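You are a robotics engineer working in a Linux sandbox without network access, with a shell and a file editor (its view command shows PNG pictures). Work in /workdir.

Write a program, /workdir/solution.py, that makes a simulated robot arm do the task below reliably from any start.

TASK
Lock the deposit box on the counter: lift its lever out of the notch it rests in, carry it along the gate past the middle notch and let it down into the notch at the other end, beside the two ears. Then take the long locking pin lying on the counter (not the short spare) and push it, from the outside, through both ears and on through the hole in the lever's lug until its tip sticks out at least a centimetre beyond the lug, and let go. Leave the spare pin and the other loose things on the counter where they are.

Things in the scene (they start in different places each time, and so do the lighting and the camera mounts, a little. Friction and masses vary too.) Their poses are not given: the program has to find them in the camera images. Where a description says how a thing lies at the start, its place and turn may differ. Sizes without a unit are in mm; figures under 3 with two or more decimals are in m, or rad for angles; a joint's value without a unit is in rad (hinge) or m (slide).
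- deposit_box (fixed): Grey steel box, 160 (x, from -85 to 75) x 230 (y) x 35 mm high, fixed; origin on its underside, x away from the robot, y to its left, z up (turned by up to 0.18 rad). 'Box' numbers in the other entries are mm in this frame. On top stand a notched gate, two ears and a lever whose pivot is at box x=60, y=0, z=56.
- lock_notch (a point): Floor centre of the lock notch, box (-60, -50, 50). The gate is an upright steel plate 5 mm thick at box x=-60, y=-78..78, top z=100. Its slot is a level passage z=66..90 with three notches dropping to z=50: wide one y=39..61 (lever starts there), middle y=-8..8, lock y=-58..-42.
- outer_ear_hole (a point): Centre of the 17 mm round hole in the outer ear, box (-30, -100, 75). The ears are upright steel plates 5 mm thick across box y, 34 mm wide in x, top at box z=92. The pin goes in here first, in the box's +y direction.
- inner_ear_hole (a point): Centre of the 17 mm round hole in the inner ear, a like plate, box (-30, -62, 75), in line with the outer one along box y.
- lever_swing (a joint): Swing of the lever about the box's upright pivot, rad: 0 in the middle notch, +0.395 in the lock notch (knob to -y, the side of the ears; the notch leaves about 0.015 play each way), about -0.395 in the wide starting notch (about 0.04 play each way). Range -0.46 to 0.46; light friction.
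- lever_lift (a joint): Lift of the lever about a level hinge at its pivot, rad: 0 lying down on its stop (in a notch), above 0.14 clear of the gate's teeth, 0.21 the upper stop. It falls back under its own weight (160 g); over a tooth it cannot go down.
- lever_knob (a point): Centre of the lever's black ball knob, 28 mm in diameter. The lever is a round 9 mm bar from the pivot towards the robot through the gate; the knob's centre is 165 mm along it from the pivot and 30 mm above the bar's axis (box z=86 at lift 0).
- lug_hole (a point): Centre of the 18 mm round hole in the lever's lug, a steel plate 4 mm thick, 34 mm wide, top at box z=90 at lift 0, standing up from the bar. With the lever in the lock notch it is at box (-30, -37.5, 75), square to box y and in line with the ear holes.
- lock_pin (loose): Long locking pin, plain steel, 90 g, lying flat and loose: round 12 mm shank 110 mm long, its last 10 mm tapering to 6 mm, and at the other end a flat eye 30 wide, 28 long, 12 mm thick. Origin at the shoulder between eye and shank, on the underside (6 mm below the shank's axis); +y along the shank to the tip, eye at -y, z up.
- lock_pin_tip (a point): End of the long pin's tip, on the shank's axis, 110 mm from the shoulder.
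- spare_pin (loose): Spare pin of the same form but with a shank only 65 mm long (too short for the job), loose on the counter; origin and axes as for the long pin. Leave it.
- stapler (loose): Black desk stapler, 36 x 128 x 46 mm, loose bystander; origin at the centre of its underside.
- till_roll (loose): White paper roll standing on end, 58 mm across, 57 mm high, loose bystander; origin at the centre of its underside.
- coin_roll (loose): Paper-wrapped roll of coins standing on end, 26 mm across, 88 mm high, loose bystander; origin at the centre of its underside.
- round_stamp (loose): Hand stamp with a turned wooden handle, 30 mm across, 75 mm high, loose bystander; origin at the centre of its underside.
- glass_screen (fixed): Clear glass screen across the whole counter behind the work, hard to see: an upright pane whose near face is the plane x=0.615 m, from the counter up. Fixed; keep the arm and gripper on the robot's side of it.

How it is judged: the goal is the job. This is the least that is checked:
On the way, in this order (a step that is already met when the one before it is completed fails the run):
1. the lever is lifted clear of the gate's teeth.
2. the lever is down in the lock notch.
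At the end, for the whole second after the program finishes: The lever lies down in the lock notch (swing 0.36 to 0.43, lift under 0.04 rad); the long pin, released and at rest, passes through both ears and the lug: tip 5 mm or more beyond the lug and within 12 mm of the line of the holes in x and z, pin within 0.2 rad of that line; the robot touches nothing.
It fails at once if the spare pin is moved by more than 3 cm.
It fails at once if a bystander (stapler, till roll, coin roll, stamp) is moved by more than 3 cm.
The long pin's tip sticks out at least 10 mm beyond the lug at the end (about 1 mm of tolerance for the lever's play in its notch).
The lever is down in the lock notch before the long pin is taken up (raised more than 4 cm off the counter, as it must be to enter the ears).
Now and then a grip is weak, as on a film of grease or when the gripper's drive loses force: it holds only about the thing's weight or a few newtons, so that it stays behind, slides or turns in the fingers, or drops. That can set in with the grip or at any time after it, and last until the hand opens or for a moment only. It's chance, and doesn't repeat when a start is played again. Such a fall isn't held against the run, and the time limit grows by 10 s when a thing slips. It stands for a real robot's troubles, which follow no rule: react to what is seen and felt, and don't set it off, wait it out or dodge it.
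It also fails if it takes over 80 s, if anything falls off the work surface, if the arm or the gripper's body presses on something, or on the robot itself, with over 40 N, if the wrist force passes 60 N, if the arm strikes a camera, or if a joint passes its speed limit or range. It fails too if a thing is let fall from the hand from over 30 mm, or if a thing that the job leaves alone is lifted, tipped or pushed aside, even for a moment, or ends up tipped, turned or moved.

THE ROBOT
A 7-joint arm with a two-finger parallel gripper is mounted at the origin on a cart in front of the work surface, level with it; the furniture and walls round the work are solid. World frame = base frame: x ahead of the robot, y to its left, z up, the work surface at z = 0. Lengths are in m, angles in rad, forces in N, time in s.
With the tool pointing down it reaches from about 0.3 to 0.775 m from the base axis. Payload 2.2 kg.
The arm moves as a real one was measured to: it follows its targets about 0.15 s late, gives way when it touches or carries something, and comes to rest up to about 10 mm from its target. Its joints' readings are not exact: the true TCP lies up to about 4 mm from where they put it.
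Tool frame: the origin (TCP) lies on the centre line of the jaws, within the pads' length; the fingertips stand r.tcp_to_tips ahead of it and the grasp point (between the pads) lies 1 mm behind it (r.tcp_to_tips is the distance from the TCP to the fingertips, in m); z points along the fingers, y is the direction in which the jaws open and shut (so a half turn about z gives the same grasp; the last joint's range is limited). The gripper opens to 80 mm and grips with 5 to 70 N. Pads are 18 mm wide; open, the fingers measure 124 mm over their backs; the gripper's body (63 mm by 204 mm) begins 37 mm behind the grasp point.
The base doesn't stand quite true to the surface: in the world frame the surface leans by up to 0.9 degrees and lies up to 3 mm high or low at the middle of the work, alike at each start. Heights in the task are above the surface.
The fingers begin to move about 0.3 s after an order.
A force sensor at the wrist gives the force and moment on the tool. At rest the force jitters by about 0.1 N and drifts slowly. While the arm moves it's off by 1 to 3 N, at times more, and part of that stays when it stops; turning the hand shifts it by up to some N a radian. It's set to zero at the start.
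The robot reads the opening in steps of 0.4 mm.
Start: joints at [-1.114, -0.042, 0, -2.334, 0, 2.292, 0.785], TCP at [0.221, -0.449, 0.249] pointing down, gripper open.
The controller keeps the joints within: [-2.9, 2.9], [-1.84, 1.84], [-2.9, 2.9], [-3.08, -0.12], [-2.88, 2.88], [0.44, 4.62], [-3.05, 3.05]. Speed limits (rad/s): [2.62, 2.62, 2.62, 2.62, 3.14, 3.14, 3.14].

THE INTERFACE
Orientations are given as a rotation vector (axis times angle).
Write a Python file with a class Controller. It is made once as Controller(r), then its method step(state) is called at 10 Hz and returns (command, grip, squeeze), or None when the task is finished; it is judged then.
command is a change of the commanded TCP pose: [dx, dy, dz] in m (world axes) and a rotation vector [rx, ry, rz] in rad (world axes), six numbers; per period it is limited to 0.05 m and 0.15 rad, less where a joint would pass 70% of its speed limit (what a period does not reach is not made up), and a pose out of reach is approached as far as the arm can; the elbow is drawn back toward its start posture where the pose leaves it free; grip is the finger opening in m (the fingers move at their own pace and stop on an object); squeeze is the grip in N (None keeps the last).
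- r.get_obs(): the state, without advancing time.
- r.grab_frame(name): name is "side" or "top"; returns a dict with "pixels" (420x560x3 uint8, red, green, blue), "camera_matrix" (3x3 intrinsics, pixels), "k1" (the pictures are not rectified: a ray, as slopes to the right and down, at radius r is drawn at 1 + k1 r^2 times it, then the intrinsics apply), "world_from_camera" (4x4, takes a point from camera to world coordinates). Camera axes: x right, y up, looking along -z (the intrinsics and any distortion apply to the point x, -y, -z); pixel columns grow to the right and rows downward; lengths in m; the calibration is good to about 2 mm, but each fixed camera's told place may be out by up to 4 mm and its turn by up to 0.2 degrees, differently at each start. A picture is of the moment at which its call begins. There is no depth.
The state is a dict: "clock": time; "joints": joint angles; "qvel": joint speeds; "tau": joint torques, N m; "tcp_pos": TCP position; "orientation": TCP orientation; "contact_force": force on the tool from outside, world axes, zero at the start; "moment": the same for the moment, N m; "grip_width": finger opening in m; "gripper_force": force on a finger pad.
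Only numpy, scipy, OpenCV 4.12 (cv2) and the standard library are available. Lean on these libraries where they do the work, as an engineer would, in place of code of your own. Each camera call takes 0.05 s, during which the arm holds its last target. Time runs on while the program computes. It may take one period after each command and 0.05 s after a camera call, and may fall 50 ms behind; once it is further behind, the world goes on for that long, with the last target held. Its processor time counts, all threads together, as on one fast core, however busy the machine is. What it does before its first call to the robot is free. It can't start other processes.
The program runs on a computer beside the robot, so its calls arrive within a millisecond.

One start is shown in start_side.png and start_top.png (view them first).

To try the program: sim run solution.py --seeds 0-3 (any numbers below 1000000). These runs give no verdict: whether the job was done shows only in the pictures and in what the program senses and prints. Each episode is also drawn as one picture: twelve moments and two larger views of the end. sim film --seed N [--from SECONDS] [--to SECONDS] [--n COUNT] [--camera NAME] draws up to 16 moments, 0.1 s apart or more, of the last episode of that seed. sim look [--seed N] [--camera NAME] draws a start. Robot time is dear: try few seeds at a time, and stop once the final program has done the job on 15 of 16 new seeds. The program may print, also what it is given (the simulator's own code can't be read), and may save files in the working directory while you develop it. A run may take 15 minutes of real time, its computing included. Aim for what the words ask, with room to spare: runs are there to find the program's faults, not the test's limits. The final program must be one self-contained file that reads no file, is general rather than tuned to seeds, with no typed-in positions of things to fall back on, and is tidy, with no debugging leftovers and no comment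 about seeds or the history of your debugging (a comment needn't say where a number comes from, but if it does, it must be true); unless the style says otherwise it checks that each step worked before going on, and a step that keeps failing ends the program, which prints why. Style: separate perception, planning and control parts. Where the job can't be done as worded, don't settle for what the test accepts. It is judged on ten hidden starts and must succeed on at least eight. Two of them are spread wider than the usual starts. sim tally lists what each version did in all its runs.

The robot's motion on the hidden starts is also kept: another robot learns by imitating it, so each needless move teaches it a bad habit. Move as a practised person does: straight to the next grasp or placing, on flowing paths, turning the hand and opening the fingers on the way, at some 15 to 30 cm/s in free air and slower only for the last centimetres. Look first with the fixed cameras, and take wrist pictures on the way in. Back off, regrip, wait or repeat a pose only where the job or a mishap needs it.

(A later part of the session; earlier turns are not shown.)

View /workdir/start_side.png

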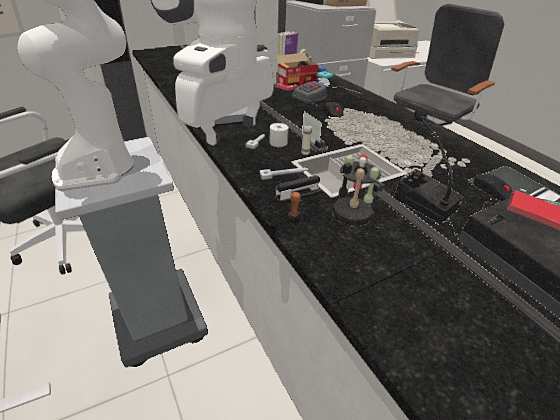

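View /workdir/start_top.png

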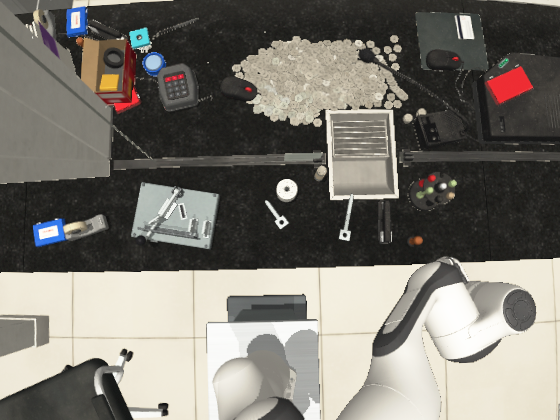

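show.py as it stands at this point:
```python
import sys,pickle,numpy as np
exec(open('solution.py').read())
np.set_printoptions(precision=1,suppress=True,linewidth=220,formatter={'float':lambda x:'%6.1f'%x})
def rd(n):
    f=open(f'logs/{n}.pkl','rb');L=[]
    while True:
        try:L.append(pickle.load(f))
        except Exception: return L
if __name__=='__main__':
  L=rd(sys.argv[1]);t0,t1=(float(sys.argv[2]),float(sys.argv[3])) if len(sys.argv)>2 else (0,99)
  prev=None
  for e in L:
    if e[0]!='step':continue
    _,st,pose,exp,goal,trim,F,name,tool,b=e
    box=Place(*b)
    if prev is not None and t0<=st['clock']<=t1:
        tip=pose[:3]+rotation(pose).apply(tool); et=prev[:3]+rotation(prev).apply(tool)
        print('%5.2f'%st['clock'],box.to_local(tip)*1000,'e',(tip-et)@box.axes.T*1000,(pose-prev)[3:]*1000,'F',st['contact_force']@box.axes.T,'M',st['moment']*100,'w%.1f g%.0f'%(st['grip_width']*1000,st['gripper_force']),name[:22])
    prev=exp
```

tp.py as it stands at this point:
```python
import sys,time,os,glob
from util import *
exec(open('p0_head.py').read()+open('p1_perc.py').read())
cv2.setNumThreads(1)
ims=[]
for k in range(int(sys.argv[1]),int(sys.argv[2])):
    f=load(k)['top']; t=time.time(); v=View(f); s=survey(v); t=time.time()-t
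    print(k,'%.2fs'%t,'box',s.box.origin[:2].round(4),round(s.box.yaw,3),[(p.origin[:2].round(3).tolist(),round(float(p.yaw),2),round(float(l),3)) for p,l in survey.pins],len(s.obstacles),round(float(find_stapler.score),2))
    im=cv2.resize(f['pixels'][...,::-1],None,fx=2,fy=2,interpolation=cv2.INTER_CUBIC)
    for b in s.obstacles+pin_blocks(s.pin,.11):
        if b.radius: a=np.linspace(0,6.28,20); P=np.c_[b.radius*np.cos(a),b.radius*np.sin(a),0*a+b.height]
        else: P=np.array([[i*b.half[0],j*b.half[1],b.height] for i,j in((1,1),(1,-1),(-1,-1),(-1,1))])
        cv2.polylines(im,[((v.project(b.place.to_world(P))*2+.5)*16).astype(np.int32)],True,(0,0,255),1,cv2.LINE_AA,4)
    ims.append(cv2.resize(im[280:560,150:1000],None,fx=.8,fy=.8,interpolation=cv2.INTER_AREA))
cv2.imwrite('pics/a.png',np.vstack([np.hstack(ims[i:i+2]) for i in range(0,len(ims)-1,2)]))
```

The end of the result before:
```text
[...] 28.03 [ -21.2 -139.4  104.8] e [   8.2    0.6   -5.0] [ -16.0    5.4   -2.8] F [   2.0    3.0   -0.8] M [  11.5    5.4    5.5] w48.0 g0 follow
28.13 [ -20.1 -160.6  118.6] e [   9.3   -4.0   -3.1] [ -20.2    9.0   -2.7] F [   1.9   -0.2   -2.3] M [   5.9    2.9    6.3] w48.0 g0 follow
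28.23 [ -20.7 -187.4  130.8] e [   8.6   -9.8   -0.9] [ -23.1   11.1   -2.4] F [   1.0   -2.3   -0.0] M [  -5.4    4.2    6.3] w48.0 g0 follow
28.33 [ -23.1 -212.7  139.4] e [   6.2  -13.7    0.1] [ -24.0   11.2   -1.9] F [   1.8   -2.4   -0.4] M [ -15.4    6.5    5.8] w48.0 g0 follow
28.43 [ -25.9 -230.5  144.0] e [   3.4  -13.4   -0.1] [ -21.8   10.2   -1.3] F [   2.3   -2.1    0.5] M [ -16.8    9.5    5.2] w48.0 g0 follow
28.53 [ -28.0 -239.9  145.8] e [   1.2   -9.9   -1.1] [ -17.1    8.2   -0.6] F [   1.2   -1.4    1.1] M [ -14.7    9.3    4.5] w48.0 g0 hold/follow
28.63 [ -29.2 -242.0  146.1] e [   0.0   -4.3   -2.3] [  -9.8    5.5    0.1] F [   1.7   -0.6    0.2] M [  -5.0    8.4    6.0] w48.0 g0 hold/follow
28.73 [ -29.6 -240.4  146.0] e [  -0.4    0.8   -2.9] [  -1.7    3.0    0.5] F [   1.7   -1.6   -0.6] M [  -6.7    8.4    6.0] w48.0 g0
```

```bash
cd /workdir; cat > fr.py <<'E'
import sys
from show import *
ims=[]
for n in sys.argv[1:]:
  for e in rd(n):
    if e[0]=='frame' and e[2]>.5:
        v=View(e[4]); u=v.project(e[3][:3]+[0,.04,0]).astype(int); u=np.clip(u,[65,50],[495,370])
        im=cv2.resize(e[4]['pixels'][u[1]-50:u[1]+50,u[0]-65:u[0]+65,::-1],None,fx=3.4,fy=3.4,interpolation=cv2.INTER_CUBIC)
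        cv2.putText(im,'%s %.2f'%(n,e[2]),(5,18),0,.6,(0,0,255),2); ims.append(im)
while len(ims)%4: ims.append(ims[0]*0)
cv2.imwrite('pics/a.png',np.vstack([np.hstack(ims[i:i+4]) for i in range(0,len(ims),4)]))
E
python3 fr.py 1; python3 show.py 1 13.3 18.7
```

View /workdir/pics/a.png

```text
13.38 [ -51.6 -421.3  107.8] e [  -5.8   -4.0   10.5] [ -21.0   -5.0   -3.7] F [   0.6   -1.7    0.8] M [  -8.6   10.9    4.2] w48.0 g0 take_pin/follow
13.48 [ -40.9 -425.7   90.2] e [  -4.6   -0.2    9.9] [ -13.4    0.1   -3.4] F [   0.5   -0.8   -0.1] M [  -0.4    4.5    5.0] w48.0 g0 take_pin/follow
13.58 [ -31.5 -430.5   69.1] e [  -3.8    1.3    7.8] [  -8.0    6.0   -1.8] F [   1.2   -0.6   -1.7] M [  -0.6   -0.9    5.2] w48.0 g0 take_pin/follow
13.68 [ -25.6 -435.7   46.9] e [  -4.2    0.7    3.4] [  -5.1   12.9    2.4] F [   2.2   -0.7    0.5] M [  -4.2    0.6    4.5] w48.0 g0 take_pin/follow
13.78 [ -22.6 -439.5   27.7] e [  -4.6   -0.6   -1.7] [  -3.3   17.6    6.6] F [   3.1   -1.2   -0.2] M [  -4.8    2.5    4.1] w48.0 g0 take_pin/follow
13.88 [ -20.4 -441.2   15.2] e [  -3.8   -1.3   -5.0] [  -1.6   17.5    8.2] F [   1.2   -1.0   -0.5] M [  -2.8    5.2    4.0] w48.0 g0 take_pin/follow
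13.98 [ -17.5 -441.5   10.5] e [  -1.2   -1.2   -4.7] [  -0.9   12.7    6.1] F [   1.1   -1.0   -0.5] M [  -2.9    5.6    5.2] w48.0 g0 take_pin/follow
14.08 [ -14.0 -440.9   11.1] e [   2.3   -0.7   -1.8] [  -1.4    4.6    1.5] F [   0.9   -1.0    0.4] M [   0.3    4.0    4.3] w48.0 g0 take_pin/close/hold/fo
14.18 [ -11.9 -440.6   11.5] e [   4.3   -0.3   -0.3] [  -2.7   -2.0   -1.4] F [   1.5   -0.6    0.1] M [  -1.2    3.0    4.9] w48.0 g0 take_pin/close/hold/fo
14.28 [ -11.8 -440.5   11.2] e [   4.5   -0.2    0.1] [  -5.5   -6.5   -1.3] F [   1.2   -0.6   -0.6] M [  -2.0    6.7    4.9] w48.0 g0 take_pin/close/hold/fo
14.38 [ -12.3 -441.0   10.9] e [   4.0   -0.7    0.0] [  -8.9   -9.3    0.3] F [   2.0   -0.7    0.0] M [  -3.8    5.2    4.6] w48.0 g0 take_pin/close/hold/fo
14.48 [ -13.7 -441.3   10.2] e [   2.6   -1.0   -0.6] [ -11.4  -10.0    1.8] F [   1.3   -1.1   -0.5] M [  -4.3    7.0    4.8] w42.0 g0 take_pin/close/hold/fo
14.58 [ -15.3 -441.0    9.5] e [   1.0   -0.7   -1.4] [  -7.7   -8.2    2.2] F [   1.6   -1.0   -0.4] M [  -3.4    7.5    5.1] w32.1 g0 take_pin/close/hold/fo
14.68 [ -16.2 -440.6    9.5] e [   0.1   -0.3   -1.4] [   1.8   -5.1    0.9] F [   1.4   -1.1   -0.8] M [  -2.4    3.9    4.5] w29.5 g60 take_pin/close/hold/fo
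14.78 [  62.6 -346.0    5.9] e [  -1.5    1.2   -0.6] [  12.0   -2.4    0.1] F [   1.7   -0.9   -1.0] M [  -3.2    7.7    5.3] w29.5 g60 follow
14.88 [  61.9 -345.1    6.5] e [  -2.2    2.0   -0.6] [  18.2   -0.7   -0.7] F [   1.1   -1.3   -1.2] M [  -3.7    7.6    4.9] w29.5 g60 follow
14.98 [  61.8 -344.9    8.5] e [  -1.8    2.0   -1.3] [  17.3    0.1   -3.0] F [   1.6   -0.8   -1.7] M [  -3.1    9.2    4.6] w29.5 g60 follow
15.08 [  61.7 -344.8   13.9] e [   0.3    1.3   -1.7] [  14.2   -0.7   -8.9] F [   0.7   -1.8   -0.9] M [  -3.6    4.5    4.6] w29.5 g60 follow
15.18 [  58.5 -344.1   21.5] e [   2.8    0.1   -1.6] [  11.4   -1.9  -12.3] F [   1.4   -1.2   -1.0] M [  -0.5    4.0    5.0] w29.5 g60 follow
15.28 [  50.5 -343.0   28.9] e [   4.8   -2.5   -0.8] [   4.8   -1.5  -14.3] F [   2.3   -2.1    0.1] M [  -7.1    1.3    3.9] w29.5 g60 follow
15.38 [  37.1 -338.6   33.3] e [   4.6   -4.5   -0.8] [  -5.7    1.0   -7.5] F [   1.2   -0.4    0.8] M [ -12.5    8.9    2.2] w29.5 g60 follow
15.48 [  21.1 -328.1   35.2] e [   3.1   -4.4   -2.3] [ -12.7    2.8    5.6] F [   0.9   -0.7   -1.1] M [ -13.7   18.1    2.7] w29.5 g60 follow
15.58 [   7.0 -310.3   37.7] e [   3.3   -2.0   -3.5] [ -13.8    2.1   13.1] F [   0.7   -1.7   -1.3] M [ -12.4   14.1    4.7] w29.5 g60 follow
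15.68 [  -5.1 -287.3   42.2] e [   5.0    1.7   -3.6] [ -12.6   -1.3   15.0] F [   2.3   -1.2   -0.2] M [  -6.5   10.0    5.2] w29.5 g60 follow
15.78 [ -16.2 -264.2   48.0] e [   6.6    4.2   -2.9] [ -12.8   -4.3   14.0] F [   2.6   -0.5   -0.7] M [  -4.0    7.1    5.2] w29.5 g60 follow
15.88 [ -27.1 -242.9   53.9] e [   6.9    5.0   -2.1] [ -13.5   -5.9   10.4] F [   1.8   -1.3   -0.4] M [  -6.9    6.6    5.9] w29.5 g60 follow
15.98 [ -38.4 -222.5   58.8] e [   5.2    5.8   -2.2] [ -13.0   -7.5    7.3] F [   1.5    0.1   -1.2] M [  -6.0   10.9    6.0] w29.5 g60 follow
16.08 [ -47.0 -203.7   63.2] e [   3.1    7.2   -2.4] [  -9.4   -8.4    1.8] F [   0.6   -0.0   -0.8] M [   2.1   21.6    7.4] w29.5 g60 follow
16.18 [ -47.8 -189.6   68.9] e [   4.2    7.1   -0.4] [  -6.1   -7.1  -11.7] F [   1.6    0.2   -0.4] M [   1.4    5.0    7.5] w29.5 g60 follow
16.28 [ -46.0 -180.7   72.6] e [   2.9    5.3    0.8] [  -8.2   -6.2  -12.6] F [   0.6   -1.2   -2.1] M [  -3.8    7.9    6.8] w29.5 g60 follow
16.38 [ -42.5 -173.6   75.0] e [   0.1    2.6    1.7] [ -10.5   -5.9   -9.1] F [   1.1   -1.0   -0.2] M [ -13.4   11.6    4.6] w29.5 g60 follow
16.48 [ -37.9 -163.5   76.9] e [  -1.6    1.7    2.6] [  -1.3   -7.2   -8.2] F [   1.7   -0.6   -1.1] M [ -14.9    4.7    6.1] w29.5 g60 follow
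16.58 [ -34.8 -149.6   76.8] e [  -2.6    3.7    2.0] [   6.3   -9.1   -5.6] F [   2.5   -1.5   -0.3] M [  -4.8    1.7    6.4] w29.5 g60 insert/follow
16.73 [ -34.4 -134.5   74.7] e [  -4.0    8.8   -0.3] [  11.7   -9.4   -1.3] F [   2.3    0.7   -1.2] M [   3.1    5.6    6.9] w29.5 g60 insert/follow
16.83 [ -34.3 -132.1   74.1] e [  -4.3    4.0   -0.9] [   9.6   -8.1   -0.3] F [   1.4   -0.2   -1.1] M [  -6.2    7.8    5.3] w29.5 g60 insert/follow
16.93 [ -33.1 -131.1   74.3] e [  -3.2   -0.2   -0.7] [   6.5   -6.4   -1.7] F [   2.6   -1.2    0.0] M [ -11.0    8.0    5.3] w29.5 g60 insert/follow
17.03 [ -31.6 -128.3   74.7] e [  -1.8   -2.1   -0.3] [   4.5   -5.0   -3.7] F [   2.3   -0.2   -1.4] M [ -12.5    7.2    5.6] w29.5 g60 insert/follow
17.13 [ -30.7 -123.1   75.0] e [  -1.0   -1.6    0.0] [   3.7   -4.2   -4.5] F [   1.6   -1.0   -1.1] M [  -9.7    7.2    5.5] w29.5 g60 insert/follow
17.23 [ -30.5 -116.8   75.1] e [  -0.8   -0.0    0.1] [   3.6   -3.8   -4.3] F [   1.6   -0.3    0.0] M [  -7.0    7.1    5.7] w29.5 g60 insert/follow
17.33 [ -30.5 -111.0   75.1] e [  -0.8    1.4    0.1] [   3.3   -3.6   -3.8] F [   2.6   -0.2   -0.4] M [  -4.1    7.9    5.4] w29.5 g60 insert/follow
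17.43 [ -30.3 -107.0   75.2] e [  -0.6    1.5    0.2] [   1.3   -3.5   -3.0] F [   1.9   -0.6   -0.9] M [  -4.0    8.1    5.9] w29.5 g60 insert/follow
17.53 [ -29.7 -104.9   75.3] e [  -0.1    0.4    0.3] [  -1.3   -3.2   -2.2] F [   1.4   -0.9   -0.7] M [  -7.1    7.5    5.4] w29.5 g60 insert/follow
17.63 [ -29.4 -103.0   75.3] e [   0.3   -0.7    0.3] [  -2.1   -2.6   -1.4] F [   1.8   -1.0   -0.4] M [  -9.3    8.1    5.5] w29.5 g60 insert/follow
17.73 [ -29.4 -100.1   75.1] e [   0.2   -0.8    0.1] [  -0.9   -2.0   -0.5] F [   2.1   -0.7   -0.7] M [  -8.6    7.1    5.9] w29.5 g60 insert/follow
17.83 [ -29.8  -96.3   74.7] e [  -0.1   -0.0   -0.3] [   0.8   -1.8    0.2] F [   0.9   -1.2   -0.7] M [  -7.3    6.2    5.0] w29.5 g60 insert/probe/hold/foll
17.93 [ -30.0  -92.4   74.5] e [  -0.3    1.3   -0.4] [   1.9   -1.7    0.6] F [   0.8   -0.4   -1.0] M [  -4.1    7.3    5.7] w29.5 g60 insert/probe/hold/foll
18.03 [ -29.8  -90.6   74.5] e [  -0.2    1.5   -0.5] [   1.4   -1.5    0.5] F [   2.0   -0.2   -0.6] M [  -0.5    7.2    5.3] w29.5 g60 insert/probe/hold/foll
18.13 [ -29.1  -92.2   74.5] e [   0.6   -0.7   -0.5] [  -2.0   -0.7    0.1] F [   2.0   -0.8   -0.6] M [  -5.4    6.7    5.8] w29.5 g60 insert/probe/follow
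18.23 [ -28.1  -94.7   74.5] e [   1.5   -3.2   -0.5] [  -7.2    0.3   -0.1] F [   1.8   -0.8   -1.0] M [  -9.8    7.1    5.2] w29.5 g60 insert/probe/follow
18.33 [ -27.8  -95.7   74.4] e [   1.8   -4.2   -0.6] [  -9.3    0.8   -0.1] F [   2.0   -0.5   -1.0] M [ -10.5    5.3    5.3] w29.5 g60 insert/probe/follow
18.43 [ -28.6  -94.8   74.2] e [   0.7   -3.3   -0.8] [  -7.1    1.0    2.1] F [   2.2   -0.6   -1.4] M [  -8.8    7.2    5.5] w29.5 g60 insert/probe/follow
18.53 [ -29.9  -92.6   74.0] e [  -1.1   -1.1   -1.0] [  -1.9    1.1    4.4] F [   1.9   -0.8   -1.2] M [  -6.3    7.8    6.3] w29.5 g60 insert/probe/follow
18.63 [ -30.7  -90.5   74.0] e [  -2.4    1.0   -1.0] [   2.9    1.1    4.6] F [   1.7   -0.6   -0.8] M [  -3.4    7.6    6.0] w29.5 g60 insert/probe/follow
```

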